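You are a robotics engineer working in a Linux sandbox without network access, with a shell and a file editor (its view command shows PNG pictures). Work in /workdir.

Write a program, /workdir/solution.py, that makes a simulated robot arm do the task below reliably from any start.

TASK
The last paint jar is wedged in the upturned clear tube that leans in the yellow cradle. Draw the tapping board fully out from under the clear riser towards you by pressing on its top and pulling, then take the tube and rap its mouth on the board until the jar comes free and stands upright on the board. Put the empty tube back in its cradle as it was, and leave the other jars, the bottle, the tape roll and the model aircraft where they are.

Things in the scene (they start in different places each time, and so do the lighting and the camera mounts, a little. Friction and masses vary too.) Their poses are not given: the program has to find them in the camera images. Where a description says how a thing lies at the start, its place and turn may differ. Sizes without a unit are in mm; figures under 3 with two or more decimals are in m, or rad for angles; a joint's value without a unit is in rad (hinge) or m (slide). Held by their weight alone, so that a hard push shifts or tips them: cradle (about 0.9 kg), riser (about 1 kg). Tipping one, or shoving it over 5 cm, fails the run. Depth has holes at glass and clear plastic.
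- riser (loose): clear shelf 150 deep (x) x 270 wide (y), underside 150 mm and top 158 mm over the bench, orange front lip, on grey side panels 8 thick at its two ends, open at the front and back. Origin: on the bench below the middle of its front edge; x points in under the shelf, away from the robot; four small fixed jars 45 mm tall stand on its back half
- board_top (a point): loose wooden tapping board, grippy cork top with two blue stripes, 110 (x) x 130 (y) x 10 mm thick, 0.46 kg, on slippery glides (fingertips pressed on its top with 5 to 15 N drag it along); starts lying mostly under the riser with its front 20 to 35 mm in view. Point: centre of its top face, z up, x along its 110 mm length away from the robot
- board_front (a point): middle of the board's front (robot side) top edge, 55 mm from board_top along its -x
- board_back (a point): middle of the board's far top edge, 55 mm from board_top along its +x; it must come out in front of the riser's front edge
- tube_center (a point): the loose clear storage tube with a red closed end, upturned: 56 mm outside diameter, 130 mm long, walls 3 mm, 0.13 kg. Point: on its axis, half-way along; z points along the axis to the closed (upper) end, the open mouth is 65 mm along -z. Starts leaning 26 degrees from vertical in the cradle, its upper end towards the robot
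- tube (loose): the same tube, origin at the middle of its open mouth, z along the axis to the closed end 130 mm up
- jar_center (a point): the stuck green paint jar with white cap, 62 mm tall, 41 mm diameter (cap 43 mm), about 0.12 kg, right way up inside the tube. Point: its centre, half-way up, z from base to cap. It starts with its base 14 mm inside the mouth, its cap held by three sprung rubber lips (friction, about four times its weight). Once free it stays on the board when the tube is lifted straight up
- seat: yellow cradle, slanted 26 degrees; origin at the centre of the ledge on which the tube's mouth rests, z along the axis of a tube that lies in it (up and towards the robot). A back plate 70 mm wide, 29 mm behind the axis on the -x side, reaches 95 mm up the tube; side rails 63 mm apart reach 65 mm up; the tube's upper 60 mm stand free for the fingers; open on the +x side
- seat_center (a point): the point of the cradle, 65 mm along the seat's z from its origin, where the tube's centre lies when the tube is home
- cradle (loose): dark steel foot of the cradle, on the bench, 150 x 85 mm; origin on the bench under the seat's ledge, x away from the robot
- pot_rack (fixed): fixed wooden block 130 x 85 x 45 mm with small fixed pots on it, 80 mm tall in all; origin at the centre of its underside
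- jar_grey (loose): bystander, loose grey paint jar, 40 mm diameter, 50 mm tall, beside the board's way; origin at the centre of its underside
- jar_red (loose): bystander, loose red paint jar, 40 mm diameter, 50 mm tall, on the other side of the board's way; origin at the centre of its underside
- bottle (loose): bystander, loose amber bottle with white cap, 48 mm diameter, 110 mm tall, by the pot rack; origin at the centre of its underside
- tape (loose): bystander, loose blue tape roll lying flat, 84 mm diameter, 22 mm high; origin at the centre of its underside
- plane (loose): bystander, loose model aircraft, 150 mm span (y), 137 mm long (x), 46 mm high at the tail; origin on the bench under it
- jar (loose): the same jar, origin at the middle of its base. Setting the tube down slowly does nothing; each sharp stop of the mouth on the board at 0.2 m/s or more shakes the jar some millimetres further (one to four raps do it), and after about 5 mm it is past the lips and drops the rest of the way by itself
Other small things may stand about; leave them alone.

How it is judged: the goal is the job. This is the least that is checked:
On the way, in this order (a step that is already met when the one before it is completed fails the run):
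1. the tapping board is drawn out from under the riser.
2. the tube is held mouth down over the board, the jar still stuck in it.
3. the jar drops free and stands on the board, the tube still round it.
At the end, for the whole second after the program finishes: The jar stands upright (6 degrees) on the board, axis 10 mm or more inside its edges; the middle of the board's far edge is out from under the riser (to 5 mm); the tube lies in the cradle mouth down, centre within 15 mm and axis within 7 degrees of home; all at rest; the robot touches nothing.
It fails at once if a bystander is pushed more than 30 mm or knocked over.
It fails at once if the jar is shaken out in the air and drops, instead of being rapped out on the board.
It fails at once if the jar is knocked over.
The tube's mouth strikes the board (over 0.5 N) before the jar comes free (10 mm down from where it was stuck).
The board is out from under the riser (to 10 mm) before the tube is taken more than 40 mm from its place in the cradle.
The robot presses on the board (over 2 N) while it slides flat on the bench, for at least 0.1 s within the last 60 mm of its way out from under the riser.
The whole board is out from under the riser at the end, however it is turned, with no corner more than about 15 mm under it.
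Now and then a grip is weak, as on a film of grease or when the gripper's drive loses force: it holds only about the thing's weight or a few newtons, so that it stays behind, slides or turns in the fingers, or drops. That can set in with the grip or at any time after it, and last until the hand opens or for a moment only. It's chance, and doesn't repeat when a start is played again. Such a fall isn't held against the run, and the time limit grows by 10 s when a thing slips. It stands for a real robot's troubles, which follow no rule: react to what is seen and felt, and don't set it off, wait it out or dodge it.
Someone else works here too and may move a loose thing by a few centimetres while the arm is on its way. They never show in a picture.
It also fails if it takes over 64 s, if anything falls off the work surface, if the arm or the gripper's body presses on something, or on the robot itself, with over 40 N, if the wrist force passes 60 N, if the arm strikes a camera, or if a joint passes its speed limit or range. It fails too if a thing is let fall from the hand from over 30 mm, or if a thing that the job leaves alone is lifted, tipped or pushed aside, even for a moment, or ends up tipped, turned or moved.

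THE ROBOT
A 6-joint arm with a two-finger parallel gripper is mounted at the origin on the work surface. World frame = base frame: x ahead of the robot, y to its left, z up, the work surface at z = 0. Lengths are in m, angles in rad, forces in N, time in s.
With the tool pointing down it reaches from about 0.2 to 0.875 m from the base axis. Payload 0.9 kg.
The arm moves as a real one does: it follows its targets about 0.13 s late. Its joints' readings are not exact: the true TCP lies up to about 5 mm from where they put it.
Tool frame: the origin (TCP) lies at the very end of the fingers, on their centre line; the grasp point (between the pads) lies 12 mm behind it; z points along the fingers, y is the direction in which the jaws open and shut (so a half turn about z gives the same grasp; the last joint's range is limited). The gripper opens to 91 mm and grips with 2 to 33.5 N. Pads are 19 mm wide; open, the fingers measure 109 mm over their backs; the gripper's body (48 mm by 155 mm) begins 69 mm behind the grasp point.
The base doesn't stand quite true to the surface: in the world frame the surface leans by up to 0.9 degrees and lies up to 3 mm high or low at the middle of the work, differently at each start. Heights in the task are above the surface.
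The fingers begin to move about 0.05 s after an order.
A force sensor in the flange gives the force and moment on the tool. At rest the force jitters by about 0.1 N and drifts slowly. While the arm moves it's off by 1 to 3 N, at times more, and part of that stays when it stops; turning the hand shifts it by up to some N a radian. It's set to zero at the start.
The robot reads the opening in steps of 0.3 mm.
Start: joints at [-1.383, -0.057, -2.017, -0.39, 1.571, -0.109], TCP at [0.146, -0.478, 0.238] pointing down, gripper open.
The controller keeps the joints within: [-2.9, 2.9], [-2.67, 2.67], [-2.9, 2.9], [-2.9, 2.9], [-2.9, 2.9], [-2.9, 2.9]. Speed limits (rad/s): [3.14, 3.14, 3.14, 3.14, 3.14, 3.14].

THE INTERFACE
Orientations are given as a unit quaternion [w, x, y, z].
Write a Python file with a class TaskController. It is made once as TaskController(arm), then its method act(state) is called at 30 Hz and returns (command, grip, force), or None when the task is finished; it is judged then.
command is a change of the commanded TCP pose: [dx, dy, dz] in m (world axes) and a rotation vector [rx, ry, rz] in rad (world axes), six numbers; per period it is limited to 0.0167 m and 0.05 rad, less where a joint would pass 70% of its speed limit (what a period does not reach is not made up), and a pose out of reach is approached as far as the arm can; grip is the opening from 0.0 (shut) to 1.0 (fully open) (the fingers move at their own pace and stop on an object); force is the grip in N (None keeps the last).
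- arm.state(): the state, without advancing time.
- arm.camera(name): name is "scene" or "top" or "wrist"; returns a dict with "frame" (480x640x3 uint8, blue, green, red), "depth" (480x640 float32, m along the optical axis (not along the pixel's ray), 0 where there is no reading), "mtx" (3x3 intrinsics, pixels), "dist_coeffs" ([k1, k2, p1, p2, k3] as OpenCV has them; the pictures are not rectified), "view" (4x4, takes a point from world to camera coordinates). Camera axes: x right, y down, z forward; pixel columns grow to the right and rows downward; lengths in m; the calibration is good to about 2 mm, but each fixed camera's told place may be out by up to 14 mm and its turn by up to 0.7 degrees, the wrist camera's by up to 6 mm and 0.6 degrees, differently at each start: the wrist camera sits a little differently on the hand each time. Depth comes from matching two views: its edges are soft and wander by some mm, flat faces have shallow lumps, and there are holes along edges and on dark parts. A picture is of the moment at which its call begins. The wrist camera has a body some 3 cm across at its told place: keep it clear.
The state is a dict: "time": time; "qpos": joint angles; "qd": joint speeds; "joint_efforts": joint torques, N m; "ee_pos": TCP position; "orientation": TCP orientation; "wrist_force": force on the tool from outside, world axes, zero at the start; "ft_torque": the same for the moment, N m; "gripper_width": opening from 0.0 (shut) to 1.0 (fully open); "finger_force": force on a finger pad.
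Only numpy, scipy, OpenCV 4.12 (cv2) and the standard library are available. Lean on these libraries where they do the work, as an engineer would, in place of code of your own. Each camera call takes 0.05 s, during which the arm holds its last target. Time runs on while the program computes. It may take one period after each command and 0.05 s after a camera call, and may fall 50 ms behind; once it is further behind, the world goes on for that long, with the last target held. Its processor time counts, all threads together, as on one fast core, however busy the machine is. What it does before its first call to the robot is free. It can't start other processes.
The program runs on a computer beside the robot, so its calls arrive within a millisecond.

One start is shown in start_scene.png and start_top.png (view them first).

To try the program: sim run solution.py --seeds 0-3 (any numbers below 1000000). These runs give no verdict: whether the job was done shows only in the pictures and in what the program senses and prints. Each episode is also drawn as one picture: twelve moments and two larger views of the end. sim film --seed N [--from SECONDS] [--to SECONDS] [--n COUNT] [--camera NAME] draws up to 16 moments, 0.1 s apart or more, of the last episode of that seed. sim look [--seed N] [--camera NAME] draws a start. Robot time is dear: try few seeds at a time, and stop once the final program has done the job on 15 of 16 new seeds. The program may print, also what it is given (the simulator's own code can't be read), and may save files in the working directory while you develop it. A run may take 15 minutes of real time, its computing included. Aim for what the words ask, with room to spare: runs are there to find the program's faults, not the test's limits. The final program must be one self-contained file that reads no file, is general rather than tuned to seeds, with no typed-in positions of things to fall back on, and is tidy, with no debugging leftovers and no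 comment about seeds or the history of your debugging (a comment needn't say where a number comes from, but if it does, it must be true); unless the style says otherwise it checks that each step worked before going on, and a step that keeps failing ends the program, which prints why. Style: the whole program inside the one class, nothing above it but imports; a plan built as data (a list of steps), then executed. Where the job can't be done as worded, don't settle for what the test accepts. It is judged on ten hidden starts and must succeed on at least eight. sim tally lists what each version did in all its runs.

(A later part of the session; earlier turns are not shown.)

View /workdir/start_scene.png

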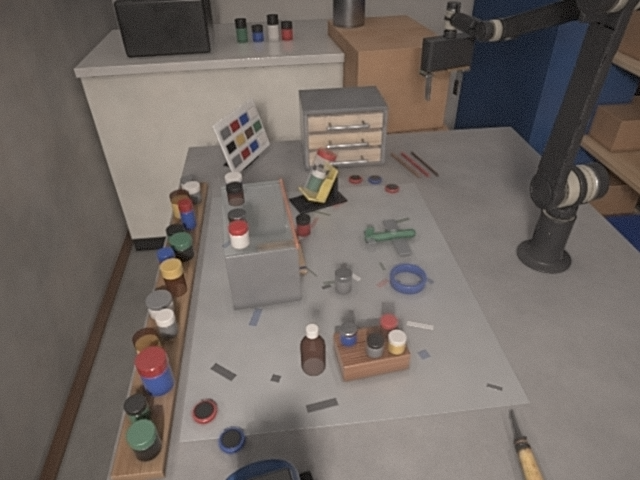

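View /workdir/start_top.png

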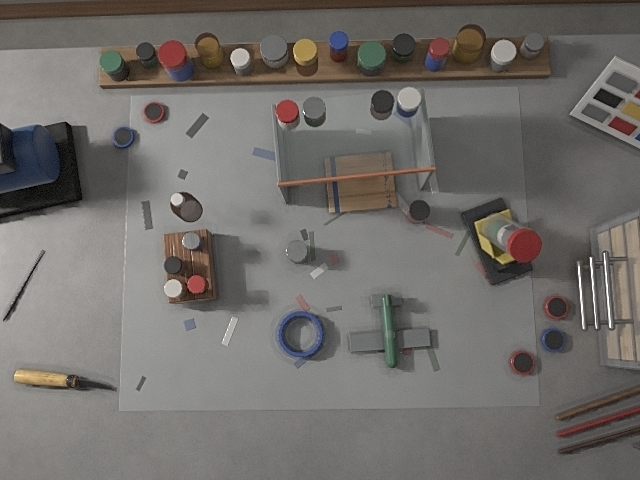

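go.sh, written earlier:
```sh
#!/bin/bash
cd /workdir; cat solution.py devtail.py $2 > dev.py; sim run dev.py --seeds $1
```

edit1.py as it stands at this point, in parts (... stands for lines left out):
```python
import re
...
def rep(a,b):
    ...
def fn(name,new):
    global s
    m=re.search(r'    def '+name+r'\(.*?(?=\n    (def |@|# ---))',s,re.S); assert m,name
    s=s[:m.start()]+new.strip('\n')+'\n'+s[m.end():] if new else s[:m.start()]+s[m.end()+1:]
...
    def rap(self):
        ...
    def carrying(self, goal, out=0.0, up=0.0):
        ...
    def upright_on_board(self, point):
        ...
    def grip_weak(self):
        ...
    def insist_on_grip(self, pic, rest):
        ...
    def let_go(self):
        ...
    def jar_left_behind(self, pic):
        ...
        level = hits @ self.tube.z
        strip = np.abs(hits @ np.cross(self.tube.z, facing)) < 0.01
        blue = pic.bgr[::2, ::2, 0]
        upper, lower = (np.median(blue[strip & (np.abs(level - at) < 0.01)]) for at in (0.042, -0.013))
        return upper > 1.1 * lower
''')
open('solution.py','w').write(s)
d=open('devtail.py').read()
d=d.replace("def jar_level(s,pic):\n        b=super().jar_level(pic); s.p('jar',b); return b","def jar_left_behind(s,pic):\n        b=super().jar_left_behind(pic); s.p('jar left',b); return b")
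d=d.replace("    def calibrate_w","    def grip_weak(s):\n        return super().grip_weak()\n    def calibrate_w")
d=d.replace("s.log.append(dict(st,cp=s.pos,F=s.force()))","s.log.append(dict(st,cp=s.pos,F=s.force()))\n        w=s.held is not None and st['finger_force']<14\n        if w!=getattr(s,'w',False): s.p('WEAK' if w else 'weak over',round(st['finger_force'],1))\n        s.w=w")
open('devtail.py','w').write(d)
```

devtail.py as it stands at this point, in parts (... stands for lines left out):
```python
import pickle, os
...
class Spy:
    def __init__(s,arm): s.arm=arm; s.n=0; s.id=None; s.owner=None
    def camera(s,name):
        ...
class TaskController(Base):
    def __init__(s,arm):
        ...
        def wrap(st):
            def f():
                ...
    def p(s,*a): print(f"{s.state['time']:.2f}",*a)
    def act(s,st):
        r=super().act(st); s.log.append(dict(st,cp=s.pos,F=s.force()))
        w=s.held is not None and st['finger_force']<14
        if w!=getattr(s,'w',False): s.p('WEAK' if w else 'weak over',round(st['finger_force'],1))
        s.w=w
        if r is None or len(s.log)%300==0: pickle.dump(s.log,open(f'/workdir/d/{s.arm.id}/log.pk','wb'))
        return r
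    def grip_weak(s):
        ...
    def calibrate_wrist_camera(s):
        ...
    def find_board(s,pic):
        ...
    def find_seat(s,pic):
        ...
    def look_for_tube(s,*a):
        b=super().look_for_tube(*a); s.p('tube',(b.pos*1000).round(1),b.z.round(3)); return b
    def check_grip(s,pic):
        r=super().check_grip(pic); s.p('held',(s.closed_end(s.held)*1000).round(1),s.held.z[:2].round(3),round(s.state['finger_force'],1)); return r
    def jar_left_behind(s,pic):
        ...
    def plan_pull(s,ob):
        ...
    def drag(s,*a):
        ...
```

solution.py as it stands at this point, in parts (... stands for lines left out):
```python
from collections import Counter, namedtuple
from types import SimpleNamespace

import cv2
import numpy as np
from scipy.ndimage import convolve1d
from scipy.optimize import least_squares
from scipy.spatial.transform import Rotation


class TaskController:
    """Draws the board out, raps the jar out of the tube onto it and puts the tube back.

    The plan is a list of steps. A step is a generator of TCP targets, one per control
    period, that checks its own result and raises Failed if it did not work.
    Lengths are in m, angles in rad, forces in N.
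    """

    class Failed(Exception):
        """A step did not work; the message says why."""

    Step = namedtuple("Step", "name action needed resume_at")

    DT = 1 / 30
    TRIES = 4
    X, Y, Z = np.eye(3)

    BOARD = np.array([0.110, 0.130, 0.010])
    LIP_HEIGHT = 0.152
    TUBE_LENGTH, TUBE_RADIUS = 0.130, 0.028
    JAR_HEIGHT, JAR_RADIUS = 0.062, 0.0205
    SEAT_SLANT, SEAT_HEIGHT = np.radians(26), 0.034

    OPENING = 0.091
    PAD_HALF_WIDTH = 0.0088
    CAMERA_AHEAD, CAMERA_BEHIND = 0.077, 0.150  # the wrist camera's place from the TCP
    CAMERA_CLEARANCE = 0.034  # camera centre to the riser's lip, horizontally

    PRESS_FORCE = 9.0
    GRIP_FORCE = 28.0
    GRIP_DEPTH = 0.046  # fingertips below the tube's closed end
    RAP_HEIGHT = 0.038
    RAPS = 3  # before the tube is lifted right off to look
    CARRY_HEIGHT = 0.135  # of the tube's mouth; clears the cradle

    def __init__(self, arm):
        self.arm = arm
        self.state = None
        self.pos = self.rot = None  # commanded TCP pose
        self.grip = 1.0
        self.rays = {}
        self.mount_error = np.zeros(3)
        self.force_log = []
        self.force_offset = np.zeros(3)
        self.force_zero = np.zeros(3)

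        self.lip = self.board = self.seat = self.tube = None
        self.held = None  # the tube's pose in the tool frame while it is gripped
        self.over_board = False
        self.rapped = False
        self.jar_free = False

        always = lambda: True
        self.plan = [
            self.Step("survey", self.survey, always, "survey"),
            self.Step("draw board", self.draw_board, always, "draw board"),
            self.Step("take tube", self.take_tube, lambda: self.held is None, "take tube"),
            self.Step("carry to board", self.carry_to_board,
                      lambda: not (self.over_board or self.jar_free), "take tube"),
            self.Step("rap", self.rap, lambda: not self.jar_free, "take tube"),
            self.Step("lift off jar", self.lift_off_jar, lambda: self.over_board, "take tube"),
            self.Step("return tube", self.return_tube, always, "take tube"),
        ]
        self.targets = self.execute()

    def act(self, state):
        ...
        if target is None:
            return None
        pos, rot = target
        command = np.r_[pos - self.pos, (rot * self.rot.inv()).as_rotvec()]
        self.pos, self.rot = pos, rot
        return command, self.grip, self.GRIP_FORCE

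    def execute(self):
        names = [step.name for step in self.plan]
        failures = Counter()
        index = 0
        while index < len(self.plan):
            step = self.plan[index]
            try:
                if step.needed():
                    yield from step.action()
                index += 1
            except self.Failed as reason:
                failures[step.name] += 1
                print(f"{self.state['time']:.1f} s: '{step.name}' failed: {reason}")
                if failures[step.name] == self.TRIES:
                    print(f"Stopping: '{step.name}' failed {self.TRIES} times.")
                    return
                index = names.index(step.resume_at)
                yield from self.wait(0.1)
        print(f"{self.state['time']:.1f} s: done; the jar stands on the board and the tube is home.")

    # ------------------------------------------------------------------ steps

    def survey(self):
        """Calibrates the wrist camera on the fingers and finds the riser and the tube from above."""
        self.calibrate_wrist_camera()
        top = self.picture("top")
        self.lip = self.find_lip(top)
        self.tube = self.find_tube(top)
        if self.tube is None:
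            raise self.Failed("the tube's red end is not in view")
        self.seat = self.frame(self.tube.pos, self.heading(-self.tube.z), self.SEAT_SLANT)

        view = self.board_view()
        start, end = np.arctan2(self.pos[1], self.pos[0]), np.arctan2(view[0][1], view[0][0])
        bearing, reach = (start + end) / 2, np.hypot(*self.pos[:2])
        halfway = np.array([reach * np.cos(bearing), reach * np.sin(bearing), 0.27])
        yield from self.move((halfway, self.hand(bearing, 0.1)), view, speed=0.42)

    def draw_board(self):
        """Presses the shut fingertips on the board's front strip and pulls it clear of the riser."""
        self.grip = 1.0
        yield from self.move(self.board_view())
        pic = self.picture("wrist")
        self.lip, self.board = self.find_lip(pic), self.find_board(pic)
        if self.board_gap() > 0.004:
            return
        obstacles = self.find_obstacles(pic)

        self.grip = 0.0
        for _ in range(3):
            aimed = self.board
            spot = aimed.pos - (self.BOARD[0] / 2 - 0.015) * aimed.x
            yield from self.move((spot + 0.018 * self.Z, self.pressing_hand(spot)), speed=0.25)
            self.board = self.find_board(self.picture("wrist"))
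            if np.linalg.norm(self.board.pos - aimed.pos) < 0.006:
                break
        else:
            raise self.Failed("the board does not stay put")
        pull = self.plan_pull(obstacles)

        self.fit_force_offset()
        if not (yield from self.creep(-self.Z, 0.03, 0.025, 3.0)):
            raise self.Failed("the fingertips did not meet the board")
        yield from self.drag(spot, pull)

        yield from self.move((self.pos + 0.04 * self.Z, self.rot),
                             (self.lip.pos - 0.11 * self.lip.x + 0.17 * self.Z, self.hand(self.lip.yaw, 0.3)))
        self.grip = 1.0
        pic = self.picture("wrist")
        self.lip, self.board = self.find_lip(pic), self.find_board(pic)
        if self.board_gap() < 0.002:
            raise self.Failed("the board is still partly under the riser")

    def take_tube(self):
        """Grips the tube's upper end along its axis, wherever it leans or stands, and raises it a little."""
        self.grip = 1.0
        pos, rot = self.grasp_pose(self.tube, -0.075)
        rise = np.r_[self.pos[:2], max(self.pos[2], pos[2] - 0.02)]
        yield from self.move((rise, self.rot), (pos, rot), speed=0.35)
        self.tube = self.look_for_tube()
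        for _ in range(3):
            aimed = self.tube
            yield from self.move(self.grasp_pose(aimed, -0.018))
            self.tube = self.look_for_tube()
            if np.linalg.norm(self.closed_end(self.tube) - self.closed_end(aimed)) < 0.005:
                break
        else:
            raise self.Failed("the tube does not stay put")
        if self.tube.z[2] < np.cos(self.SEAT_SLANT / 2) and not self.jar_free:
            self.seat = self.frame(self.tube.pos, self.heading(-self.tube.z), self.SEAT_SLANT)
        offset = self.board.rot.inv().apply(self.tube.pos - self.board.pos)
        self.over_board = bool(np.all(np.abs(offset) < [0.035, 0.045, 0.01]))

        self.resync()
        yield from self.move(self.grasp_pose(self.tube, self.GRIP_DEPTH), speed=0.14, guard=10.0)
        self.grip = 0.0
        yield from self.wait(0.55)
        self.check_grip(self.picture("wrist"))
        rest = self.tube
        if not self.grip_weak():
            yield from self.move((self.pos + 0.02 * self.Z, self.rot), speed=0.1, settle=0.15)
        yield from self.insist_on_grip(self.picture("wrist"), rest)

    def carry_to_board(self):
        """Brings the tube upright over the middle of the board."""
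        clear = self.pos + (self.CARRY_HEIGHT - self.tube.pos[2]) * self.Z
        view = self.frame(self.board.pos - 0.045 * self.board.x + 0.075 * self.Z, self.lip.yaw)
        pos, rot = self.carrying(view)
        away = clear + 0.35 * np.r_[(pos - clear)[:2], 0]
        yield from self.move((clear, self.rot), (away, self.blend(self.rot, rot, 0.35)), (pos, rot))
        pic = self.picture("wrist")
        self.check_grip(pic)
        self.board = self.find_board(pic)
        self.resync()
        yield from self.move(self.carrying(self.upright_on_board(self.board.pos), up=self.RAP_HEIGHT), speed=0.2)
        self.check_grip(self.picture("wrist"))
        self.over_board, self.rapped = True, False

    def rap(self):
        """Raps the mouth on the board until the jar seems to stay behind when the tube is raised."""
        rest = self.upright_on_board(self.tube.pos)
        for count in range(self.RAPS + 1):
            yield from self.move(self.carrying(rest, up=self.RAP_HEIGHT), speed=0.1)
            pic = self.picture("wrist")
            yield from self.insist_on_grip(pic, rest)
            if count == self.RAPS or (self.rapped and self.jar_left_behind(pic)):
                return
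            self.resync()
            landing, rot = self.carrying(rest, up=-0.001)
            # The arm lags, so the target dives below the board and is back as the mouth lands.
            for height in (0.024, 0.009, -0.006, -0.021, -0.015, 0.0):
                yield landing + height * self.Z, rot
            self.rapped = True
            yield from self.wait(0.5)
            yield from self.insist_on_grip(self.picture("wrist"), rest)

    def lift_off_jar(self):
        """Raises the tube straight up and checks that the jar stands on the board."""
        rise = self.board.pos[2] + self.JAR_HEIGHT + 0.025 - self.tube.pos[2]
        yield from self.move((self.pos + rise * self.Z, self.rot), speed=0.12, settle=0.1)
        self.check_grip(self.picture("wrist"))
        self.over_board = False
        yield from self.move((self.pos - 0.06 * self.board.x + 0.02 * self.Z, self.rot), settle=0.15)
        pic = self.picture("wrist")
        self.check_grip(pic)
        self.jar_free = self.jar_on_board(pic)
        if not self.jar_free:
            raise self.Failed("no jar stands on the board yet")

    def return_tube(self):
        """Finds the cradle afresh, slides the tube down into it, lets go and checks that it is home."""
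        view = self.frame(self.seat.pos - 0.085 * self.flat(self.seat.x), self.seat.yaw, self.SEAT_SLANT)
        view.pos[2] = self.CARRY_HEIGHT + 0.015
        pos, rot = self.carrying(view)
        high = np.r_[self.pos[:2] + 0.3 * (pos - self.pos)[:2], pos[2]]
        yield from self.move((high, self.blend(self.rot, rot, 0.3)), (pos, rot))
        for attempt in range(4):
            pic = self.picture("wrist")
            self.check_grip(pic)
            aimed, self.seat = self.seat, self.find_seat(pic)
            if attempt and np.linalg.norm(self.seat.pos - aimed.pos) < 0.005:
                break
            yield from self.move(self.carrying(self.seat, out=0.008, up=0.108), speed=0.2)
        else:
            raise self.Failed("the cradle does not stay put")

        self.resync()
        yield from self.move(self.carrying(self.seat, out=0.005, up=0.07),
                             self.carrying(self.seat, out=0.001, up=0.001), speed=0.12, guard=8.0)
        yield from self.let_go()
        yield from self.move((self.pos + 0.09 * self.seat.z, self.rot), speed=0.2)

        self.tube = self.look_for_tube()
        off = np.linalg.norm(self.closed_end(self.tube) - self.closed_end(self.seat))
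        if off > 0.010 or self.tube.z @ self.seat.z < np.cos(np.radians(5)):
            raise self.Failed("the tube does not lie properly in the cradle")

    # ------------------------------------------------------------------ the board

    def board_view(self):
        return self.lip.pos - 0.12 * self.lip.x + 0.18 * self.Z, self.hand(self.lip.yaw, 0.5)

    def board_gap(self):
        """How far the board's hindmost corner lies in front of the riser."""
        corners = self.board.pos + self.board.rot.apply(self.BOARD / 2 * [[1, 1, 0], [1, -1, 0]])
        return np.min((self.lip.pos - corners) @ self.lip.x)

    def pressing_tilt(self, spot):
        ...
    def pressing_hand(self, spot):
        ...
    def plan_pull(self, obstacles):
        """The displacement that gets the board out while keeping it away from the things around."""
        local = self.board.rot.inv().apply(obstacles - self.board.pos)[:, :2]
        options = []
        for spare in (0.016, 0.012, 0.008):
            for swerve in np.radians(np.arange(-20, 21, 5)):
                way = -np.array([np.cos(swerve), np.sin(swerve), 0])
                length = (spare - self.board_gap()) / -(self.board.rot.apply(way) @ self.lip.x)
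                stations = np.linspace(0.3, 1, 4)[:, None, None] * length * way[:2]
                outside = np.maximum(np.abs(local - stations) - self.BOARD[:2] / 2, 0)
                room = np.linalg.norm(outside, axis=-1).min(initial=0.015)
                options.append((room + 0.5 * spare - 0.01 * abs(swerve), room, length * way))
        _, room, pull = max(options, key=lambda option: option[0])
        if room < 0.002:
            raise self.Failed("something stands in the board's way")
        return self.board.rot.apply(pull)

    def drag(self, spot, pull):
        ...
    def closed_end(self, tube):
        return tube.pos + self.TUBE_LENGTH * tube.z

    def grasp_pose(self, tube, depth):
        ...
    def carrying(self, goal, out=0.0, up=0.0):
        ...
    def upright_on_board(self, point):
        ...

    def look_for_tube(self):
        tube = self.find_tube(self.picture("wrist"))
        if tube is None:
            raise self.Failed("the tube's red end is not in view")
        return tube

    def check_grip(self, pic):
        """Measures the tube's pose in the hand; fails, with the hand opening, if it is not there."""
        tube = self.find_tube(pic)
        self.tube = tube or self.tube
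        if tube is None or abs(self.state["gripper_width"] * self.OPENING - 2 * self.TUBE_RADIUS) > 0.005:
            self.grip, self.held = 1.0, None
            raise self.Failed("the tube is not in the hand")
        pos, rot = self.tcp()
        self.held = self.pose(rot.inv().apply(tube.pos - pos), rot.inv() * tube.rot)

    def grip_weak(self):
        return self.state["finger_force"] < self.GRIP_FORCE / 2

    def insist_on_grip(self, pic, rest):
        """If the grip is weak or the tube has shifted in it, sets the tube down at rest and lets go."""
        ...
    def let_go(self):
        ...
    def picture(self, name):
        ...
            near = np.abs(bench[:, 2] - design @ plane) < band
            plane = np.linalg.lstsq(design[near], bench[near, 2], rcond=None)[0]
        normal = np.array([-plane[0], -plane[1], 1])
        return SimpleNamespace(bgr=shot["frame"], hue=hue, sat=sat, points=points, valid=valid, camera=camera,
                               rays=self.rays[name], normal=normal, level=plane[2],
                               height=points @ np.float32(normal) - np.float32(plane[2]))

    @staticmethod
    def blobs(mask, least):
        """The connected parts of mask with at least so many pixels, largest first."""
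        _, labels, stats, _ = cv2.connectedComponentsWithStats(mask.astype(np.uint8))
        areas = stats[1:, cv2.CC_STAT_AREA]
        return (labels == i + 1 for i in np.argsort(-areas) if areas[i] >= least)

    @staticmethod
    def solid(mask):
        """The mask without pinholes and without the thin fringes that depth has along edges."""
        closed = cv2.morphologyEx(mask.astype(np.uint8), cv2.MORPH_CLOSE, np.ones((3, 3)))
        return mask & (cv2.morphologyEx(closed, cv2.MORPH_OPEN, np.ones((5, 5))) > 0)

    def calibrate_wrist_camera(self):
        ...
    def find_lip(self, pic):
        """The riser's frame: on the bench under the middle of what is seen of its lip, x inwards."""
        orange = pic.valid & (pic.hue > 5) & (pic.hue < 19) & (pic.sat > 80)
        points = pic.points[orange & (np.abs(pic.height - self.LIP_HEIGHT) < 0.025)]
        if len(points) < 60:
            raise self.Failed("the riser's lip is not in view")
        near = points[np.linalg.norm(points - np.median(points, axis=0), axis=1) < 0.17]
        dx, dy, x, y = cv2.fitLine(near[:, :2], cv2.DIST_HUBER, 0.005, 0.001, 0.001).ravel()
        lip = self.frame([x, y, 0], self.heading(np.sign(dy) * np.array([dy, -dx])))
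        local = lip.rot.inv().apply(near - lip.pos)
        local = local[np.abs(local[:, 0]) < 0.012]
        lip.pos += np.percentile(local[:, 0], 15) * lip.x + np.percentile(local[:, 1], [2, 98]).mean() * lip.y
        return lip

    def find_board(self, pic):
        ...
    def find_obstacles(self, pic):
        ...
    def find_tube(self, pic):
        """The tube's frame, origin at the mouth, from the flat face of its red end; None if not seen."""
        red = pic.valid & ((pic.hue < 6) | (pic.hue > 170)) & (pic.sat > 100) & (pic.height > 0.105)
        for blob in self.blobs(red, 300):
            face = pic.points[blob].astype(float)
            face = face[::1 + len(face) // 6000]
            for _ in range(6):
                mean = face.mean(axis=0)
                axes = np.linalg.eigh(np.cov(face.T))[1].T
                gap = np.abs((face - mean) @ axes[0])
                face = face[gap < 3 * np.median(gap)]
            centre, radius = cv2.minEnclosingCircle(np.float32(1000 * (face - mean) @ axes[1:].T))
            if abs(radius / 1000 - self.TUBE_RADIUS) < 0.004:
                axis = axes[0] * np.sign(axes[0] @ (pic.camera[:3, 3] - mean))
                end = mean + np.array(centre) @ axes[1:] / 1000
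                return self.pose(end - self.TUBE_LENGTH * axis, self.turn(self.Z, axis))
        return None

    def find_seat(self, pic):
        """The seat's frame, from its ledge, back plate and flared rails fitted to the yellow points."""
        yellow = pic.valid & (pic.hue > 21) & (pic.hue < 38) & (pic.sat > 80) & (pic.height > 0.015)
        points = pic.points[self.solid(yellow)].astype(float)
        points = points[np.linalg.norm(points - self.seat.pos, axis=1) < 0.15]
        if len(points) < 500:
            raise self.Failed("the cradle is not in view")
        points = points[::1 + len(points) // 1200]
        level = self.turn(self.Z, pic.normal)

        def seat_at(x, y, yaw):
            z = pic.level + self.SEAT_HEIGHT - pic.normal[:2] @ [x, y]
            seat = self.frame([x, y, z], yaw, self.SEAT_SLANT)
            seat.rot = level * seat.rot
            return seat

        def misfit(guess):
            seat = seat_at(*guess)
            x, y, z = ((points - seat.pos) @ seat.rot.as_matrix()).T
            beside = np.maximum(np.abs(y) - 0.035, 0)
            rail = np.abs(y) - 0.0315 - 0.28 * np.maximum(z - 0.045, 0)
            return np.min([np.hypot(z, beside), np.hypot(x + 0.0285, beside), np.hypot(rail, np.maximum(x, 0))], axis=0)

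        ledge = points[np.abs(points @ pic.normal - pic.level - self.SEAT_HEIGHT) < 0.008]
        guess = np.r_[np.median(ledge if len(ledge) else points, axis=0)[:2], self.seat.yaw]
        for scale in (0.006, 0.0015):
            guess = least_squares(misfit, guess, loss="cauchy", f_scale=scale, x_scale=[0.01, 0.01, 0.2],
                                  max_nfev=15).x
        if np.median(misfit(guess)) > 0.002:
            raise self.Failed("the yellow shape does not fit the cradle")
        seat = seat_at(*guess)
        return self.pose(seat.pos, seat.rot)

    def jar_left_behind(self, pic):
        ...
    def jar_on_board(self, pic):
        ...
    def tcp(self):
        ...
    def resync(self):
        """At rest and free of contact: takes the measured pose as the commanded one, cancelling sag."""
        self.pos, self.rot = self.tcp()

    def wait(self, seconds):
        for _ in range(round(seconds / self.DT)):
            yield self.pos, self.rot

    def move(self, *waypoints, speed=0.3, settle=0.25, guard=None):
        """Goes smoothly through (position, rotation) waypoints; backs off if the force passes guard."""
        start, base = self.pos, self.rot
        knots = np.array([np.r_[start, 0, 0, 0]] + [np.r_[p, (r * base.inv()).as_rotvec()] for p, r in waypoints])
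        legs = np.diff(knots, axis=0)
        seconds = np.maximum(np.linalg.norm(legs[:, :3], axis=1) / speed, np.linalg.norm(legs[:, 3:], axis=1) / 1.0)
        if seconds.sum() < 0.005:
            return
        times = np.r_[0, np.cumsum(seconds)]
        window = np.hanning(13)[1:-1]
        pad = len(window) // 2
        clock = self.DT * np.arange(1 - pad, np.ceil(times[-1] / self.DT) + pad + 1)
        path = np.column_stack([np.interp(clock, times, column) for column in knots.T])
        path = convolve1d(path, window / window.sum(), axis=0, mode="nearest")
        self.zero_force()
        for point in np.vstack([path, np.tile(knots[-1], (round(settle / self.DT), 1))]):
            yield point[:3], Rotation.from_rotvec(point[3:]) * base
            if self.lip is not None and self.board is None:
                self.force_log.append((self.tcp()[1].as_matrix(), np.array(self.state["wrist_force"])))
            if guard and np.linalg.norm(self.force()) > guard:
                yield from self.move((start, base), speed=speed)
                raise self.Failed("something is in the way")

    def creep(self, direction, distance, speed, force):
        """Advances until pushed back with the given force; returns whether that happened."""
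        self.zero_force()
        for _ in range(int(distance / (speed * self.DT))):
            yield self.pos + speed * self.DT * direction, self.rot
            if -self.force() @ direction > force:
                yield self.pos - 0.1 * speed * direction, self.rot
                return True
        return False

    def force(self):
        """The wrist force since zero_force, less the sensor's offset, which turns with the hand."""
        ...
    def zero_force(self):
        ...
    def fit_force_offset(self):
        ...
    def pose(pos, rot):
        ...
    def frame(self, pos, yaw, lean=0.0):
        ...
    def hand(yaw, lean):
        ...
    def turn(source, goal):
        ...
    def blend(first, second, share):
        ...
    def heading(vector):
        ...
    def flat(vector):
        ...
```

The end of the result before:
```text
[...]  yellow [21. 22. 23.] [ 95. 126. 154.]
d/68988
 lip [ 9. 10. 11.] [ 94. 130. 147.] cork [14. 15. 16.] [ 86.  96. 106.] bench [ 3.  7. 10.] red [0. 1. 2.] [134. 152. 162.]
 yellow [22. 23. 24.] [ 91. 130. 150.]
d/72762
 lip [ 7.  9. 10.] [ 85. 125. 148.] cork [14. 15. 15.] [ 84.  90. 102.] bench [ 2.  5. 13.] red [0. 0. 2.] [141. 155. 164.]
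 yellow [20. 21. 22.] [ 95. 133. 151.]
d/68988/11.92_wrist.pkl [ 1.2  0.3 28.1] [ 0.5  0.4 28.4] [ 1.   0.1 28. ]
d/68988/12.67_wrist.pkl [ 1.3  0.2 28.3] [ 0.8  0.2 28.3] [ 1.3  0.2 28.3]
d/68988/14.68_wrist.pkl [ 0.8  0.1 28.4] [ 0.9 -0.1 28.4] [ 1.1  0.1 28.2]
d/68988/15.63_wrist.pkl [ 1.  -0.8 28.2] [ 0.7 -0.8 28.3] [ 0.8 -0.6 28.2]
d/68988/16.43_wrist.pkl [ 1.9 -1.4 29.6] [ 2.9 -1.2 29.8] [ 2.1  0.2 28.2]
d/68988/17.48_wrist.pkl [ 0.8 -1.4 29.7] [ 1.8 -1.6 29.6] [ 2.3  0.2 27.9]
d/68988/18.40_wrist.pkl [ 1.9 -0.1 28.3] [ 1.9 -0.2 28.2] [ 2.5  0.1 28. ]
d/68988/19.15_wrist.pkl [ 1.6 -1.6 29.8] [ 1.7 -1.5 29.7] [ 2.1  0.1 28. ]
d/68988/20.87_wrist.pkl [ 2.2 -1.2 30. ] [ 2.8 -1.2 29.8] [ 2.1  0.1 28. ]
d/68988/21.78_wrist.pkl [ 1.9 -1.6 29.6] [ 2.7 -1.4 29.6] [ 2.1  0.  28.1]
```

```bash
cd /workdir; cat > ed.py <<'E'
import re
s=open('solution.py').read()
def rep(a,b):
    global s
    assert s.count(a)==1,(s.count(a),a); s=s.replace(a,b)
def fn(name,new):
    global s
    m=re.search(r'    def '+name+r'\(.*?(?=\n    (def |@|# ---))',s,re.S); assert m,name
    s=s[:m.start()]+new.strip('\n')+'\n'+s[m.end():] if new else s[:m.start()]+s[m.end()+1:]
def save(): open('solution.py','w').write(s)
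E
cat > edit2.py <<'E'
exec(open('ed.py').read())
rep('''    period, that checks its own result and raises Failed if it did not work.
''','''    period, that checks its own result and raises Failed if it did not work. After a failure
    the plan is gone through again, leaving out the steps that are no longer needed.
''')
rep('"name action needed resume_at"','"name action needed"')
a=s.index('        self.lip = self.board = self.seat'); b=s.index('        self.targets = self.execute()')
s=s[:a]+'''        self.lip = self.board = self.seat = self.tube = None  # frames as last seen
        self.held = None  # the tube's frame in the tool frame while it is gripped
        self.rest = None  # the frame in which the held tube can be set down again
        self.board_out = False
        self.over_board = False
        self.rapped = False
        self.jar_free = False

        self.plan = [
            self.Step("survey", self.survey, lambda: self.seat is None),
            self.Step("draw board", self.draw_board, lambda: not self.board_out),
            self.Step("search for tube", self.search_for_tube, lambda: self.tube is None),
            self.Step("pick up fallen tube", self.pick_up_fallen_tube, lambda: self.tube.z[2] < 0.3),
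            self.Step("take tube", self.take_tube, lambda: not (self.held or self.jar_free and self.tube_home())),
            self.Step("carry to board", self.carry_to_board, lambda: not (self.over_board or self.jar_free)),
            self.Step("rap", self.rap, lambda: not self.jar_free),
            self.Step("lift off jar", self.lift_off_jar, lambda: self.over_board),
            self.Step("return tube", self.return_tube, lambda: self.held is not None),
            self.Step("check tube", self.check_tube, lambda: True),
        ]
'''+s[b:]
fn('execute','''
    def execute(self):
        failures = Counter()
        while True:
            try:
                for step in self.plan:
                    if step.needed():
                        yield from step.action()
            except self.Failed as reason:
                failures[step.name] += 1
                print(f"{self.state['time']:.1f} s: '{step.name}' failed: {reason}")
                if failures[step.name] == self.TRIES:
                    print(f"Stopping: '{step.name}' failed {self.TRIES} times.")
                    return
                yield from self.wait(0.3)
            else:
                print(f"{self.state['time']:.1f} s: done; the jar stands on the board and the tube is home.")
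                return
''')
rep('''        self.tube = self.find_tube(top)
        if self.tube is None:
            raise self.Failed("the tube's red end is not in view")
        self.seat = self.frame(self.tube.pos, self.heading(-self.tube.z), self.SEAT_SLANT)
''','''        self.look_for_tube(top)
        self.seat = self.frame(self.tube.pos, self.heading(-self.tube.z), self.SEAT_SLANT)
''')
fn('draw_board','''
    def draw_board(self):
        """Presses the shut fingertips on the board's front strip and pulls it clear of the riser."""
        self.grip = 1.0
        yield from self.travel(self.board_view())
        pic = self.picture("wrist")
        self.lip = self.find_lip(pic)
        self.board = self.find_board(pic)
        obstacles = self.find_obstacles(pic)

        self.grip = 0.0
        for _ in range(3):
            aimed = self.board
            spot = aimed.pos - (self.BOARD[0] / 2 - 0.015) * aimed.x
            yield from self.move((spot + 0.018 * self.Z, self.pressing_hand(spot)), speed=0.25)
            self.board = self.find_board(self.picture("wrist"))
            if np.linalg.norm(self.board.pos - aimed.pos) < 0.006:
                break
        else:
            raise self.Failed("the board does not stay put")

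        self.fit_force_offset()
        touching = yield from self.creep(-self.Z, 0.022, 0.025, 3.0)
        self.board = self.find_board(self.picture("wrist"))
        if not touching or np.linalg.norm(self.board.pos - aimed.pos) > 0.01:
            raise self.Failed("the fingertips did not land on the board")
        yield from self.drag(spot, self.plan_pull(obstacles))

        yield from self.move((self.pos + 0.04 * self.Z, self.rot),
                             (self.lip.pos - 0.11 * self.lip.x + 0.17 * self.Z, self.hand(self.lip.yaw, 0.3)))
        pic = self.picture("wrist")
        self.lip = self.find_lip(pic)
        self.board = self.find_board(pic)
        self.board_out = self.board_gap() > 0.002
        if not self.board_out:
            raise self.Failed("the board is still partly under the riser")

    def search_for_tube(self):
        """Swings the arm out of the top camera's view and finds the dropped tube, standing or lying."""
        self.grip = 1.0
        side = np.copysign(1.0, self.pos[1])
        yield from self.travel((np.array([0.22, 0.33 * side, 0.25]), self.hand(0.7 * side, 0)))
        top = self.picture("top")
        self.tube = self.find_tube(top) or self.find_lying_tube(top)
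        if self.tube is None:
            raise self.Failed("the tube is nowhere to be seen")

    def pick_up_fallen_tube(self):
        """Grips a lying tube obliquely from above and lays it in the cradle, to be taken from there as usual."""
        self.grip = 1.0
        bearing = self.heading(self.tube.pos)
        yaw = bearing + np.clip(self.wrap(self.heading(-self.tube.z) - bearing + 0.1), -2.75, 2.75) - 0.1
        view = self.hand(yaw, 0.3)
        middle = self.tube.pos + self.TUBE_LENGTH / 2 * self.tube.z
        yield from self.travel((np.r_[(middle - 0.03 * view.apply(self.X))[:2], 0.21], view))
        pic = self.picture("wrist")
        tube, self.tube = self.find_lying_tube(pic), None
        if tube is None:
            raise self.Failed("the fallen tube is not in view")

        pos, rot = self.plan_oblique_grasp(pic, tube, yaw + np.clip(self.wrap(self.heading(-tube.z) - yaw), -0.1, 0.1))
        self.grip = self.NARROW_OPENING / self.OPENING
        yield from self.move((pos + 0.07 * self.Z, rot), speed=0.25)
        self.resync()
        yield from self.move((pos, rot), speed=0.1, guard=8.0)
        self.grip = 0.0
        yield from self.wait(0.5)
        if not self.jaws_on_tube() or self.grip_weak():
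            yield from self.let_go()
            raise self.Failed("the fingers have no hold on the fallen tube")

        axis = rot.inv().apply(tube.z) * [1, 0, 1]
        self.held = self.pose(rot.inv().apply(tube.pos - pos) * [1, 0, 1], self.turn(self.Z, axis))
        yield from self.travel(self.carrying(self.seat, out=0.02, up=0.12), height=0.25)
        self.resync()
        try:
            yield from self.move(self.carrying(self.seat, out=0.008, up=0.07),
                                 self.carrying(self.seat, out=0.004, up=0.004), speed=0.12, guard=8.0)
        finally:
            self.held, self.grip = None, 1.0
        yield from self.wait(0.45)
        yield from self.move((self.pos + 0.09 * self.Z, self.rot))
        self.tube, self.over_board = self.seat, False
''')
fn('take_tube','''
    def take_tube(self):
        """Grips the tube's upper end along its axis, wherever it leans or stands, and raises it a little."""
        self.grip = 1.0
        yield from self.travel(self.grasp_pose(self.tube, -0.075))
        self.look_for_tube(self.picture("wrist"))
        for _ in range(3):
            aimed = self.tube
            yield from self.move(self.grasp_pose(aimed, -0.018))
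            self.look_for_tube(self.picture("wrist"))
            if np.linalg.norm(self.closed_end(self.tube) - self.closed_end(aimed)) < 0.005:
                break
        else:
            raise self.Failed("the tube does not stay put")
        if abs(np.arccos(self.tube.z[2]) - self.SEAT_SLANT) < 0.06 and not self.rapped:
            self.seat = self.frame(self.tube.pos, self.heading(-self.tube.z), self.SEAT_SLANT)
        offset = self.board.rot.inv().apply(self.tube.pos - self.board.pos)
        self.over_board = bool(np.all(np.abs(offset) < [0.035, 0.045, 0.006]))

        self.resync()
        yield from self.move(self.grasp_pose(self.tube, self.GRIP_DEPTH), speed=0.14, guard=10.0)
        self.grip = 0.0
        yield from self.wait(0.55)
        self.check_grip(self.picture("wrist"))
        self.rest = self.tube
        yield from self.lift(0.02, 0.1)
        yield from self.insist_on_grip(self.picture("wrist"))
''')
fn('carry_to_board','''
    def carry_to_board(self):
        """Brings the tube upright over the middle of the board."""
        yield from self.lift(max(self.CARRY_HEIGHT - self.tube.pos[2], 0), 0.25)
        yield from self.insist_on_grip(self.picture("wrist"))
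        self.rest = None
        view = self.frame(self.board.pos - 0.045 * self.board.x + 0.085 * self.Z, self.lip.yaw)
        pos, rot = self.carrying(view)
        away = self.pos + 0.4 * np.r_[(pos - self.pos)[:2], 0]
        yield from self.move((away, self.blend(self.rot, rot, 0.4)), (pos, rot))
        pic = self.picture("wrist")
        self.check_grip(pic)
        self.board = self.find_board(pic)
        if self.board_gap() < -0.004:
            self.board_out = False
            yield from self.return_tube()
            raise self.Failed("the board has been pushed back under the riser")
        self.resync()
        yield from self.move(self.carrying(self.upright_on_board(self.board.pos), up=self.RAP_HEIGHT), speed=0.2)
        self.check_grip(self.picture("wrist"))
        self.over_board = True
''')
rep('''        rest = self.upright_on_board(self.tube.pos)
        for count in range(self.RAPS + 1):
            yield from self.move(self.carrying(rest, up=self.RAP_HEIGHT), speed=0.1)
            pic = self.picture("wrist")
            yield from self.insist_on_grip(pic, rest)
            if count == self.RAPS or (self.rapped and self.jar_left_behind(pic)):
                return
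            self.resync()
            landing, rot = self.carrying(rest, up=-0.001)
''','''        self.rest = self.upright_on_board(self.tube.pos)
        for count in range(self.RAPS + 1):
            yield from self.move(self.carrying(self.rest, up=self.RAP_HEIGHT), speed=0.1)
            pic = self.picture("wrist")
            yield from self.insist_on_grip(pic)
            if count == self.RAPS or (count and self.jar_left_behind(pic)):
                return
            self.resync()
            landing, rot = self.carrying(self.rest, up=-0.001)
''')
rep('''self.insist_on_grip(self.picture("wrist"), rest)''','''self.insist_on_grip(self.picture("wrist"))''')
fn('lift_off_jar','''
    def lift_off_jar(self):
        """Raises the tube straight up and checks that the jar stands on the board."""
        jar_top = self.board.pos[2] + self.JAR_HEIGHT
        yield from self.lift(jar_top + 0.028 - self.tube.pos[2], 0.12)
        self.check_grip(self.picture("wrist"))
        if self.tube.pos[2] < jar_top + 0.01:
            yield from self.set_down()
            raise self.Failed("the tube did not come clear of the jar")
        self.over_board, self.rest = False, None
        yield from self.move((self.pos - 0.06 * self.board.x + 0.02 * self.Z, self.rot), settle=0.15)
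        pic = self.picture("wrist")
        self.jar_free = self.jar_on_board(pic)
        self.check_grip(pic)
        if not self.jar_free:
            raise self.Failed("no jar stands on the board")
''')
fn('return_tube','''
    def return_tube(self):
        """Finds the cradle afresh, slides the tube down into it and lets go."""
        view = self.frame(self.seat.pos - 0.09 * self.flat(self.seat.x), self.seat.yaw, self.SEAT_SLANT)
        view.pos[2] = self.CARRY_HEIGHT + 0.025
        pos, rot = self.carrying(view)
        rise = self.pos + max(self.CARRY_HEIGHT - 0.03 - self.tube.pos[2], 0) * self.Z
        high = np.r_[self.pos[:2] + 0.3 * (pos - self.pos)[:2], pos[2]]
        yield from self.move((rise, self.rot), (high, self.blend(self.rot, rot, 0.3)), (pos, rot))
        for attempt in range(4):
            pic = self.picture("wrist")
            self.check_grip(pic)
            aimed, self.seat = self.seat, self.find_seat(pic)
            if attempt and np.linalg.norm(self.seat.pos - aimed.pos) < 0.005:
                break
            yield from self.move(self.carrying(self.seat, out=0.008, up=0.11), speed=0.2)
        else:
            raise self.Failed("the cradle does not stay put")

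        self.resync()
        yield from self.move(self.carrying(self.seat, out=0.005, up=0.07),
                             self.carrying(self.seat, up=0.001), speed=0.12, guard=8.0)
        self.tube = self.seat
        yield from self.let_go()

    def check_tube(self):
        """Withdraws the hand and checks that the tube lies at home."""
        self.grip = 1.0
        yield from self.travel(self.grasp_pose(self.tube, -0.06))
        self.look_for_tube(self.picture("wrist"))
        if not self.tube_home():
            raise self.Failed("the tube does not lie properly in the cradle")
''')
rep('''length = (spare - self.board_gap())''','''length = (max(spare - self.board_gap(), 0.005))''')
rep('''(max(spare - self.board_gap(), 0.005))''','''max(spare - self.board_gap(), 0.005)''')
rep('''        return self.board.rot.apply(pull)
''','''        return self.board.rot.apply(pull) * (1 + self.PULL_LAG / np.linalg.norm(pull))
''')
rep("    GRIP_FORCE = 28.0\n","    PULL_LAG = 0.003  # the board falls this far short of the commanded pull\n    GRIP_FORCE = 28.0\n")
rep("    OPENING = 0.091\n","    OPENING, NARROW_OPENING = 0.091, 0.078\n")
fn('grasp_pose','''
    def tube_home(self):
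        off = np.linalg.norm(self.closed_end(self.tube) - self.closed_end(self.seat))
        return off < 0.010 and self.tube.z @ self.seat.z > np.cos(np.radians(5))

    def grasp_pose(self, tube, depth):
        """The hand along the tube's axis, fingertips depth below its closed end."""
        leans_back = tube.z[0] < -0.25
        yaw = self.heading(-tube.z) if leans_back else self.lip.yaw
        return self.closed_end(tube) - depth * tube.z, self.turn(self.Z, tube.z) * self.hand(yaw, 0)

    def plan_oblique_grasp(self, pic, tube, yaw):
        """A grasp on a lying tube, fingers slanting towards its mouth, that touches nothing else."""
        things = pic.points[::3, ::3][self.solid(pic.valid & (pic.height > 0.008) & (pic.height < 0.2))[::3, ::3]]
        things = things[np.linalg.norm(np.cross(things - tube.pos, tube.z), axis=1) > self.TUBE_RADIUS + 0.006]
        for lean, along in product((0.6, 0.45), (0.097, 0.108, 0.087)):
            rot = self.hand(yaw, lean)
            pos = tube.pos + along * tube.z + 0.012 * rot.apply(self.Z)
            swept = np.vstack([things - rise * self.Z for rise in (0, 0.03, 0.06)])
            x, y, z = (rot.inv().apply(swept - pos)).T
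            fingers = (np.abs(x) < 0.014) & (np.abs(y) < self.NARROW_OPENING / 2 + 0.012) & (z < 0.003)
            body = (np.abs(x) < 0.028) & (np.abs(y) < 0.082) & (z < -0.075)
            if np.sum(fingers | body) < 5:
                return pos, rot
        raise self.Failed("there is no room for the hand at the fallen tube")
''')
rep("from types import","from itertools import product\nfrom types import")
fn('look_for_tube','''
    def look_for_tube(self, pic):
        self.tube = self.find_tube(pic)
        if self.tube is None:
            raise self.Failed("the tube's red end is not in view")

    def jaws_on_tube(self):
        return abs(self.state["gripper_width"] * self.OPENING - 2 * self.TUBE_RADIUS) < 0.008
''')
fn('check_grip','''
    def check_grip(self, pic):
        """Measures the tube's pose in the hand; fails, with the hand opening, if it is not there."""
        self.tube = self.find_tube(pic)
        if self.tube is None or not self.jaws_on_tube():
            self.grip, self.held = 1.0, None
            raise self.Failed("the tube is not in the hand")
        pos, rot = self.tcp()
        self.held = self.pose(rot.inv().apply(self.tube.pos - pos), rot.inv() * self.tube.rot)
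''')
fn('insist_on_grip','''
    def lift(self, rise, speed):
        """Raises the tube straight up, stopping short if the grip is felt to go weak."""
        for target in self.move((self.pos + rise * self.Z, self.rot), speed=speed, settle=0.15):
            if self.grip_weak():
                yield from self.wait(0.25)
                return
            yield target

    def insist_on_grip(self, pic):
        """Sets the tube down to be gripped anew if the grip is weak or the tube has shifted in it."""
        self.check_grip(pic)
        shifted = abs(self.closed_end(self.held)[2] + self.GRIP_DEPTH) > 0.008
        turned = -self.held.z[2] < np.cos(np.radians(6))
        if self.rest and (shifted or turned or self.grip_weak()):
            yield from self.set_down()
            raise self.Failed("the grip is weak or the tube has slipped in it")

    def set_down(self):
        """Lowers the tube to where it last rested, no further than it is seen to be above that, and lets go."""
        if self.tube.pos[2] - self.rest.pos[2] > 0.003:
            self.resync()
            turn = self.turn(self.tube.z, self.rest.z)
            landing = self.rest.pos + turn.apply(self.pos - self.tube.pos)
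            yield from self.move((landing, turn * self.rot), speed=0.12)
        self.tube = self.rest
        yield from self.let_go()
''')
rep("(pic.hue > 5) & (pic.hue < 19) & (pic.sat > 80)","(pic.hue > 4) & (pic.hue < 19) & (pic.sat > 75)")
rep("(pic.hue > 21) & (pic.hue < 38) & (pic.sat > 80) & (pic.height > 0.015)","(pic.hue > 15) & (pic.hue < 40) & (pic.sat > 70) & (pic.height > 0.018)")
rep('''        red = pic.valid & ((pic.hue < 6) | (pic.hue > 170)) & (pic.sat > 100) & (pic.height > 0.105)
        for blob in self.blobs(red, 300):''','''        for blob in self.blobs(pic.valid & self.red(pic) & (pic.height > 0.105), 300):''')
rep('''            centre, radius = cv2.minEnclosingCircle(np.float32(1000 * (face - mean) @ axes[1:].T))
            if abs(radius / 1000 - self.TUBE_RADIUS) < 0.004:
''','''            disc = np.float32(1000 * (face - mean) @ axes[1:].T)
            spread = np.linalg.norm(disc, axis=1)
            centre, radius = cv2.minEnclosingCircle(disc[spread < np.percentile(spread, 99)])
            if abs(radius / 1000 - self.TUBE_RADIUS) < 0.004 and abs(axes[0, 2]) > 0.6:
''')
rep('''    def find_seat(''','''    def find_lying_tube(self, pic):
        """A lying tube's frame, from the hole it leaves in the depth and the red at one end of that."""
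        red = self.red(pic)
        outline = self.solid(~pic.valid) | self.solid(red & pic.valid & (pic.height < 0.065))
        outline = cv2.morphologyEx(outline.astype(np.uint8), cv2.MORPH_CLOSE, np.ones((7, 7)))
        eye = pic.camera[:3, 3]
        for blob in self.blobs(outline, 1000):
            rays = pic.rays[blob] @ pic.camera[:3, :3].T
            points = eye + rays * ((pic.level + self.TUBE_RADIUS - eye @ pic.normal) / (rays @ pic.normal))[:, None]
            end = points[red[blob]]
            if not 0.03 < len(end) / len(points) < 0.4:
                continue
            middle = points.mean(axis=0)
            axis = np.linalg.eigh(np.cov(points.T))[1][:, 2]
            axis *= np.sign((end.mean(axis=0) - middle) @ axis)
            along, across = (points - middle) @ axis, (points - middle) @ np.cross(self.Z, axis)
            length, width = (np.ptp(np.percentile(values, [1, 99])) for values in (along, across))
            if abs(length - self.TUBE_LENGTH - 0.01) < 0.03 and abs(width - 2 * self.TUBE_RADIUS) < 0.015:
                return self.pose(middle - self.TUBE_LENGTH / 2 * axis, self.turn(self.Z, axis))
        return None

    def find_seat(''')
rep('''    @staticmethod
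    def blobs(''','''    @staticmethod
    def red(pic):
        return ((pic.hue < 6) | (pic.hue > 168)) & (pic.sat > 100)

    @staticmethod
    def blobs(''')
rep('''            if self.lip is not None and self.board is None:
''','''            if self.held and not self.jaws_on_tube():
                self.grip, self.held, self.tube = 1.0, None, None
                raise self.Failed("the tube has dropped out of the hand")
            if self.board is None:
''')
rep('''    def creep(''','''    def travel(self, goal, height=0.2):
        """Goes to goal; if that is far, by way of the given height and with the hand turning the allowed way."""
        pos, rot = goal
        waypoints = [goal]
        if np.linalg.norm((pos - self.pos)[:2]) > 0.08 or (rot * self.rot.inv()).magnitude() > 0.6:
            above = [np.r_[point[:2], max(point[2], height)] for point in (self.pos, pos)]
            angles = [self.hand_angles(*pose) for pose in ((self.pos, self.rot), goal)]
            waypoints = [(place, Rotation.from_euler("ZYX", turn))
                         for place, turn in zip(np.linspace(*above, 5), np.linspace(*angles, 5))] + waypoints
        for leg in (waypoints,) if (rot * self.rot.inv()).magnitude() < 2.0 and len(waypoints) else ():
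            pass
        yield from self.move(*waypoints, speed=0.33)

    def creep(''')
rep('''        for leg in (waypoints,) if (rot * self.rot.inv()).magnitude() < 2.0 and len(waypoints) else ():
            pass
''','')
fn('move','''
    def move(self, *waypoints, speed=0.3, settle=0.25, guard=None):
        """Goes smoothly through (position, rotation) waypoints; backs off if the force passes guard."""
        start = (self.pos, self.rot)
        places = np.array([pos for pos, _ in (start, *waypoints)])
        turns = Rotation.concatenate([rot for _, rot in (start, *waypoints)])
        seconds = np.maximum(np.linalg.norm(np.diff(places, axis=0), axis=1) / speed,
                             (turns[1:] * turns[:-1].inv()).magnitude() / self.TURN_SPEED)
        if seconds.sum() < 0.005:
            return
        times = np.r_[0, np.cumsum(seconds + 1e-6)]
        window = np.hanning(13)[1:-1]
        window, pad = window / window.sum(), len(window) // 2
        clock = np.clip(self.DT * np.arange(1 - pad, np.ceil(times[-1] / self.DT) + pad + 1), 0, times[-1])
        path = np.column_stack([np.interp(clock, times, column) for column in places.T])
        path = convolve1d(path, window, axis=0, mode="nearest")
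        attitudes = Slerp(times, turns)(np.clip(convolve1d(clock, window, mode="nearest"), 0, times[-1]))

        self.zero_force()
        for target in [*zip(path, attitudes)] + [waypoints[-1]] * round(settle / self.DT):
            yield target
            if self.held and not self.jaws_on_tube():
                self.grip, self.held, self.tube = 1.0, None, None
                raise self.Failed("the tube has dropped out of the hand")
            if guard and np.linalg.norm(self.force()) > guard:
                yield from self.move(start, speed=speed)
                raise self.Failed("something is in the way")
            if self.board is None:
                self.force_log.append((self.tcp()[1].as_matrix(), np.array(self.state["wrist_force"])))
''')
rep("import Rotation\n","import Rotation, Slerp\n")
rep("    TRIES = 4\n","    TRIES = 4\n    TURN_SPEED = 1.0\n")
rep('''    @staticmethod
    def turn(''','''    def hand_angles(self, pos, rot):
        """Yaw, pitch and roll of the hand, the yaw counted without passing the last joint's stop."""
        yaw, pitch, roll = rot.as_euler("ZYX")
        ahead = self.heading(pos) - self.ARM_SKEW
        return np.array([ahead + self.wrap(yaw - ahead), pitch, roll % (2 * np.pi)])

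    @staticmethod
    def wrap(angle):
        return (angle + np.pi) % (2 * np.pi) - np.pi

    @staticmethod
    def turn(''')
rep('''        bearing = self.heading(self.tube.pos)
        yaw = bearing + np.clip(self.wrap(self.heading(-self.tube.z) - bearing + 0.1), -2.75, 2.75) - 0.1
''','''        ahead = self.heading(self.tube.pos) - self.ARM_SKEW
        yaw = ahead + np.clip(self.wrap(self.heading(-self.tube.z) - ahead), -2.75, 2.75)
''')
rep("    OPENING, NARROW","    ARM_SKEW = 0.11  # the arm's plane lies this far clockwise of the TCP's bearing\n    OPENING, NARROW")
rep('''        return self.pose(seat.pos, seat.rot)
''','''        return seat
''')
rep('''        seat = seat_at(*guess)
        return seat
''','''        return seat_at(*guess)
''')
rep('''            seat = self.frame([x, y, z], yaw, self.SEAT_SLANT)
            seat.rot = level * seat.rot
            return seat
''','''            return self.pose([x, y, z], level * Rotation.from_euler("ZY", [yaw, -self.SEAT_SLANT]))
''')
save()
d=open('devtail.py').read()
d=d.replace("b=super().look_for_tube(*a); s.p('tube',(b.pos*1000).round(1),b.z.round(3)); return b","super().look_for_tube(*a); b=s.tube; s.p('tube',(b.pos*1000).round(1),b.z.round(3))\n    def find_lying_tube(s,pic):\n        b=super().find_lying_tube(pic); s.p('lying',b and ((b.pos*1000).round(1),b.z.round(3))); return b")
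d=d.replace("r=super().check_grip(pic); s.p('held',(s.closed_end(s.held)*1000).round(1),s.held.z[:2].round(3),round(s.state['finger_force'],1)); return r","super().check_grip(pic); e=(s.closed_end(s.held)*1000).round(1)\n        if np.linalg.norm(e-getattr(s,'e',0))>1.5: s.e=e; s.p('held',e,s.held.z[:2].round(3),round(s.state['finger_force'],1))")
d=d.replace("        if r is None or","        if r is None: s.arm.camera('top')\n        if r is None or")
open('devtail.py','w').write(d)
E
python3 edit2.py && cat > drop.py <<'E'

Dev=TaskController
class TaskController(Dev):
    """test only: lets go of the tube once, DROP_AFTER s into the named step"""
    def act(s,st):
        r=super().act(st)
        if r is not None and hasattr(s,'t0') and s.t0+DROP_AFTER<st['time']<s.t0+DROP_AFTER+DROP_FOR: r=(r[0],DROP_W/91,r[2])
        return r
    def p(s,*a):
        if a[:2]==('>>',DROP_STEP) and not hasattr(s,'t0'): s.t0=s.state['time']
        super().p(*a)
E
mk(){ (cat drop.py; echo "DROP_STEP,DROP_AFTER,DROP_FOR,DROP_W='$1',$2,$3,$4") > dropx.py; }; rm -rf d/[0-9]*; mk 'return tube' 0.7 0.3 58; ./go.sh 7-9 dropx.py
```

```text
seed 7: ran (35.6 s)
  peaks (forces smoothed over 0.04 s; joint_speed as a share of its limit): {'wrist_N': 9.2, 'joint_speed': 0.71}
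  printed:
    0.00 >> survey
    ID 72374
    0.00 mount [ 0.6559 -1.5536  0.    ]
    0.00 tube [505.8 256.6  36.2] [-0.479 -0.003  0.878]
    2.33 >> draw board
    2.33 board [665.3  45.5  17.2] -0.013 gap -84.9
    3.72 board [665.8  46.1  17.2] -0.014 gap -85.4
    4.63 board [666.3  46.1  17.2] -0.014 gap -85.9
    4.63 pull [-105.1    1.5   -0.7] room 24.1
    6.65 drag F [ 4.6  7.6 10.3]
    7.82 board [561.9  45.5  16.7] -0.029 gap 19.8
    7.82 >> take tube
    9.33 tube [501.8 252.7  42.4] [-0.44   0.057  0.896]
    10.18 tube [502.2 253.7  42.6] [-0.441  0.056  0.896]
    11.87 held [  1.8   0.2 -45.6] [ 0.003 -0.002] 22.8
    12.62 held [  0.2   0.  -44.1] [0.005 0.002] 28.0
    12.62 >> carry to board
    13.43 held [  1.7  -0.  -44.2] [0.005 0.002] 28.0
    14.82 board [563.6  45.6  16.8] -0.027 gap 18.1
    15.80 >> rap
    16.60 held [  0.3   0.2 -46.2] [-0.002  0.003] 28.0
    17.65 held [  2.4   0.2 -46.2] [-0.     0.002] 28.0
    17.65 jar left True
    17.65 >> lift off jar
    19.38 >> return tube
    20.17 WEAK 3.3
    20.6 s: 'return tube' failed: the tube has dropped out of the hand
    20.57 weak over 0.0
    20.87 >> search for tube
    22.43 lying (array([341. , 176.9,  25.3]), array([-0.95 , -0.313, -0.018]))
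    22.43 >> pick up fallen tube
    23.68 lying (array([342. , 178. ,  34.9]), array([-0.95 , -0.312, -0.012]))
    32.60 >> check tube
    34.20 tube [496.  259.1  42.8] [-0.442  0.046  0.896]
    34.2 s: done; the jar stands on the board and the tube is home.
seed 8: ran (37.03 s)
  peaks (forces smoothed over 0.04 s; joint_speed as a share of its limit): {'wrist_N': 11.86, 'joint_speed': 0.61}
  printed:
    0.00 >> survey
    ID 46973
    0.00 mount [-0.7158 -1.915   0.    ]
    0.00 tube [ 429.1 -279.8   42.1] [-0.394  0.065  0.917]
    2.30 >> draw board
    2.30 board [667.3  28.8  13.2] 0.052 gap -90.0
    3.72 board [667.   30.9  13. ] 0.057 gap -89.4
    4.63 board [667.5  30.9  13. ] 0.053 gap -90.2
    4.63 pull [-109.1   -5.8    0.1] room 29.6
    6.68 drag F [4.3 7.2 9.9]
    7.85 board [560.3  25.3  13.6] 0.041 gap 16.6
    7.85 >> take tube
    9.63 tube [ 431.2 -279.2   38.2] [-0.426  0.085  0.901]
    10.52 tube [ 431.3 -278.6   38.3] [-0.427  0.087  0.9  ]
    12.20 held [  1.7   0.1 -46.6] [-0.     0.001] 28.0
    12.95 >> carry to board
    15.55 held [  0.2   0.3 -46.5] [-0.001 -0.001] 28.0
    15.55 board [562.2  24.6  13.8] 0.039 gap 14.7
    16.57 >> rap
    18.00 held [  1.1   0.4 -48.7] [ 0.002 -0.003] 28.0
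    19.05 jar left True
    19.05 >> lift off jar
    20.78 >> return tube
    21.57 WEAK 4.2
    22.0 s: 'return tube' failed: the tube has dropped out of the hand
    21.97 weak over 0.0
    22.27 >> search for tube
    23.57 lying (array([ 415.8, -127. ,   39. ]), array([-0.883, -0.469,  0.006]))
    23.57 >> pick up fallen tube
    25.45 lying (array([ 416.6, -122.5,   31.9]), array([-0.882, -0.471,  0.008]))
    34.07 >> check tube
    35.63 tube [ 430.4 -278.2   38.2] [-0.43   0.057  0.901]
    35.6 s: done; the jar stands on the board and the tube is home.
seed 9: stopped at 26.24 s: the arm or the gripper's body pressed on something with over 40 N (26.24 s)
  peaks (forces smoothed over 0.04 s; joint_speed as a share of its limit): {'wrist_N': 44.77, 'joint_speed': 0.41}
  printed:
    0.00 >> survey
    ID 46449
    0.00 mount [0.6324 2.4788 0.    ]
    0.00 tube [ 503.8 -216.3   35. ] [-0.402  0.143  0.904]
    2.27 >> draw board
    2.27 board [676.3 -37.7  13.9] 0.161 gap -91.7
    3.65 board [674.5 -36.6  12.9] 0.163 gap -90.1
    4.60 board [674.7 -36.6  12.8] 0.162 gap -90.3
    4.60 pull [-108.2  -17.6   -0. ] room 24.3
    6.65 drag F [ 4.2  7.5 10.6]
    7.82 board [569.2 -51.8  14.1] 0.153 gap 17.1
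    7.82 >> take tube
    9.10 tube [ 492.2 -223.2   40. ] [-0.417  0.145  0.897]
    9.95 tube [ 492.1 -222.9   39.9] [-0.417  0.145  0.897]
    11.63 held [ -0.7   0.3 -46.4] [-0.     0.002] 28.0
    12.38 >> carry to board
    14.52 board [571.1 -52.2  14.3] 0.151 gap 15.4
    15.50 >> rap
    16.93 held [  0.2   0.4 -48.4] [0.004 0.001] 28.0
    17.98 jar left True
    17.98 >> lift off jar
    19.72 >> return tube
    20.50 WEAK 4.4
    20.9 s: 'return tube' failed: the tube has dropped out of the hand
    20.90 weak over 0.0
    21.20 >> search for tube
    22.47 lying (array([ 319.9, -141.9,   31.2]), array([-0.986,  0.165,  0.007]))
    22.47 >> pick up fallen tube
    23.75 lying (array([ 308.8, -150.6,   35.5]), array([-0.987,  0.16 , -0.002]))
seed 7 drawn, picture: /workdir/pics/film_16_7.png
seed 8 drawn, picture: /workdir/pics/film_16_8.png
seed 9 drawn, picture: /workdir/pics/film_16_9.png
3 run
```

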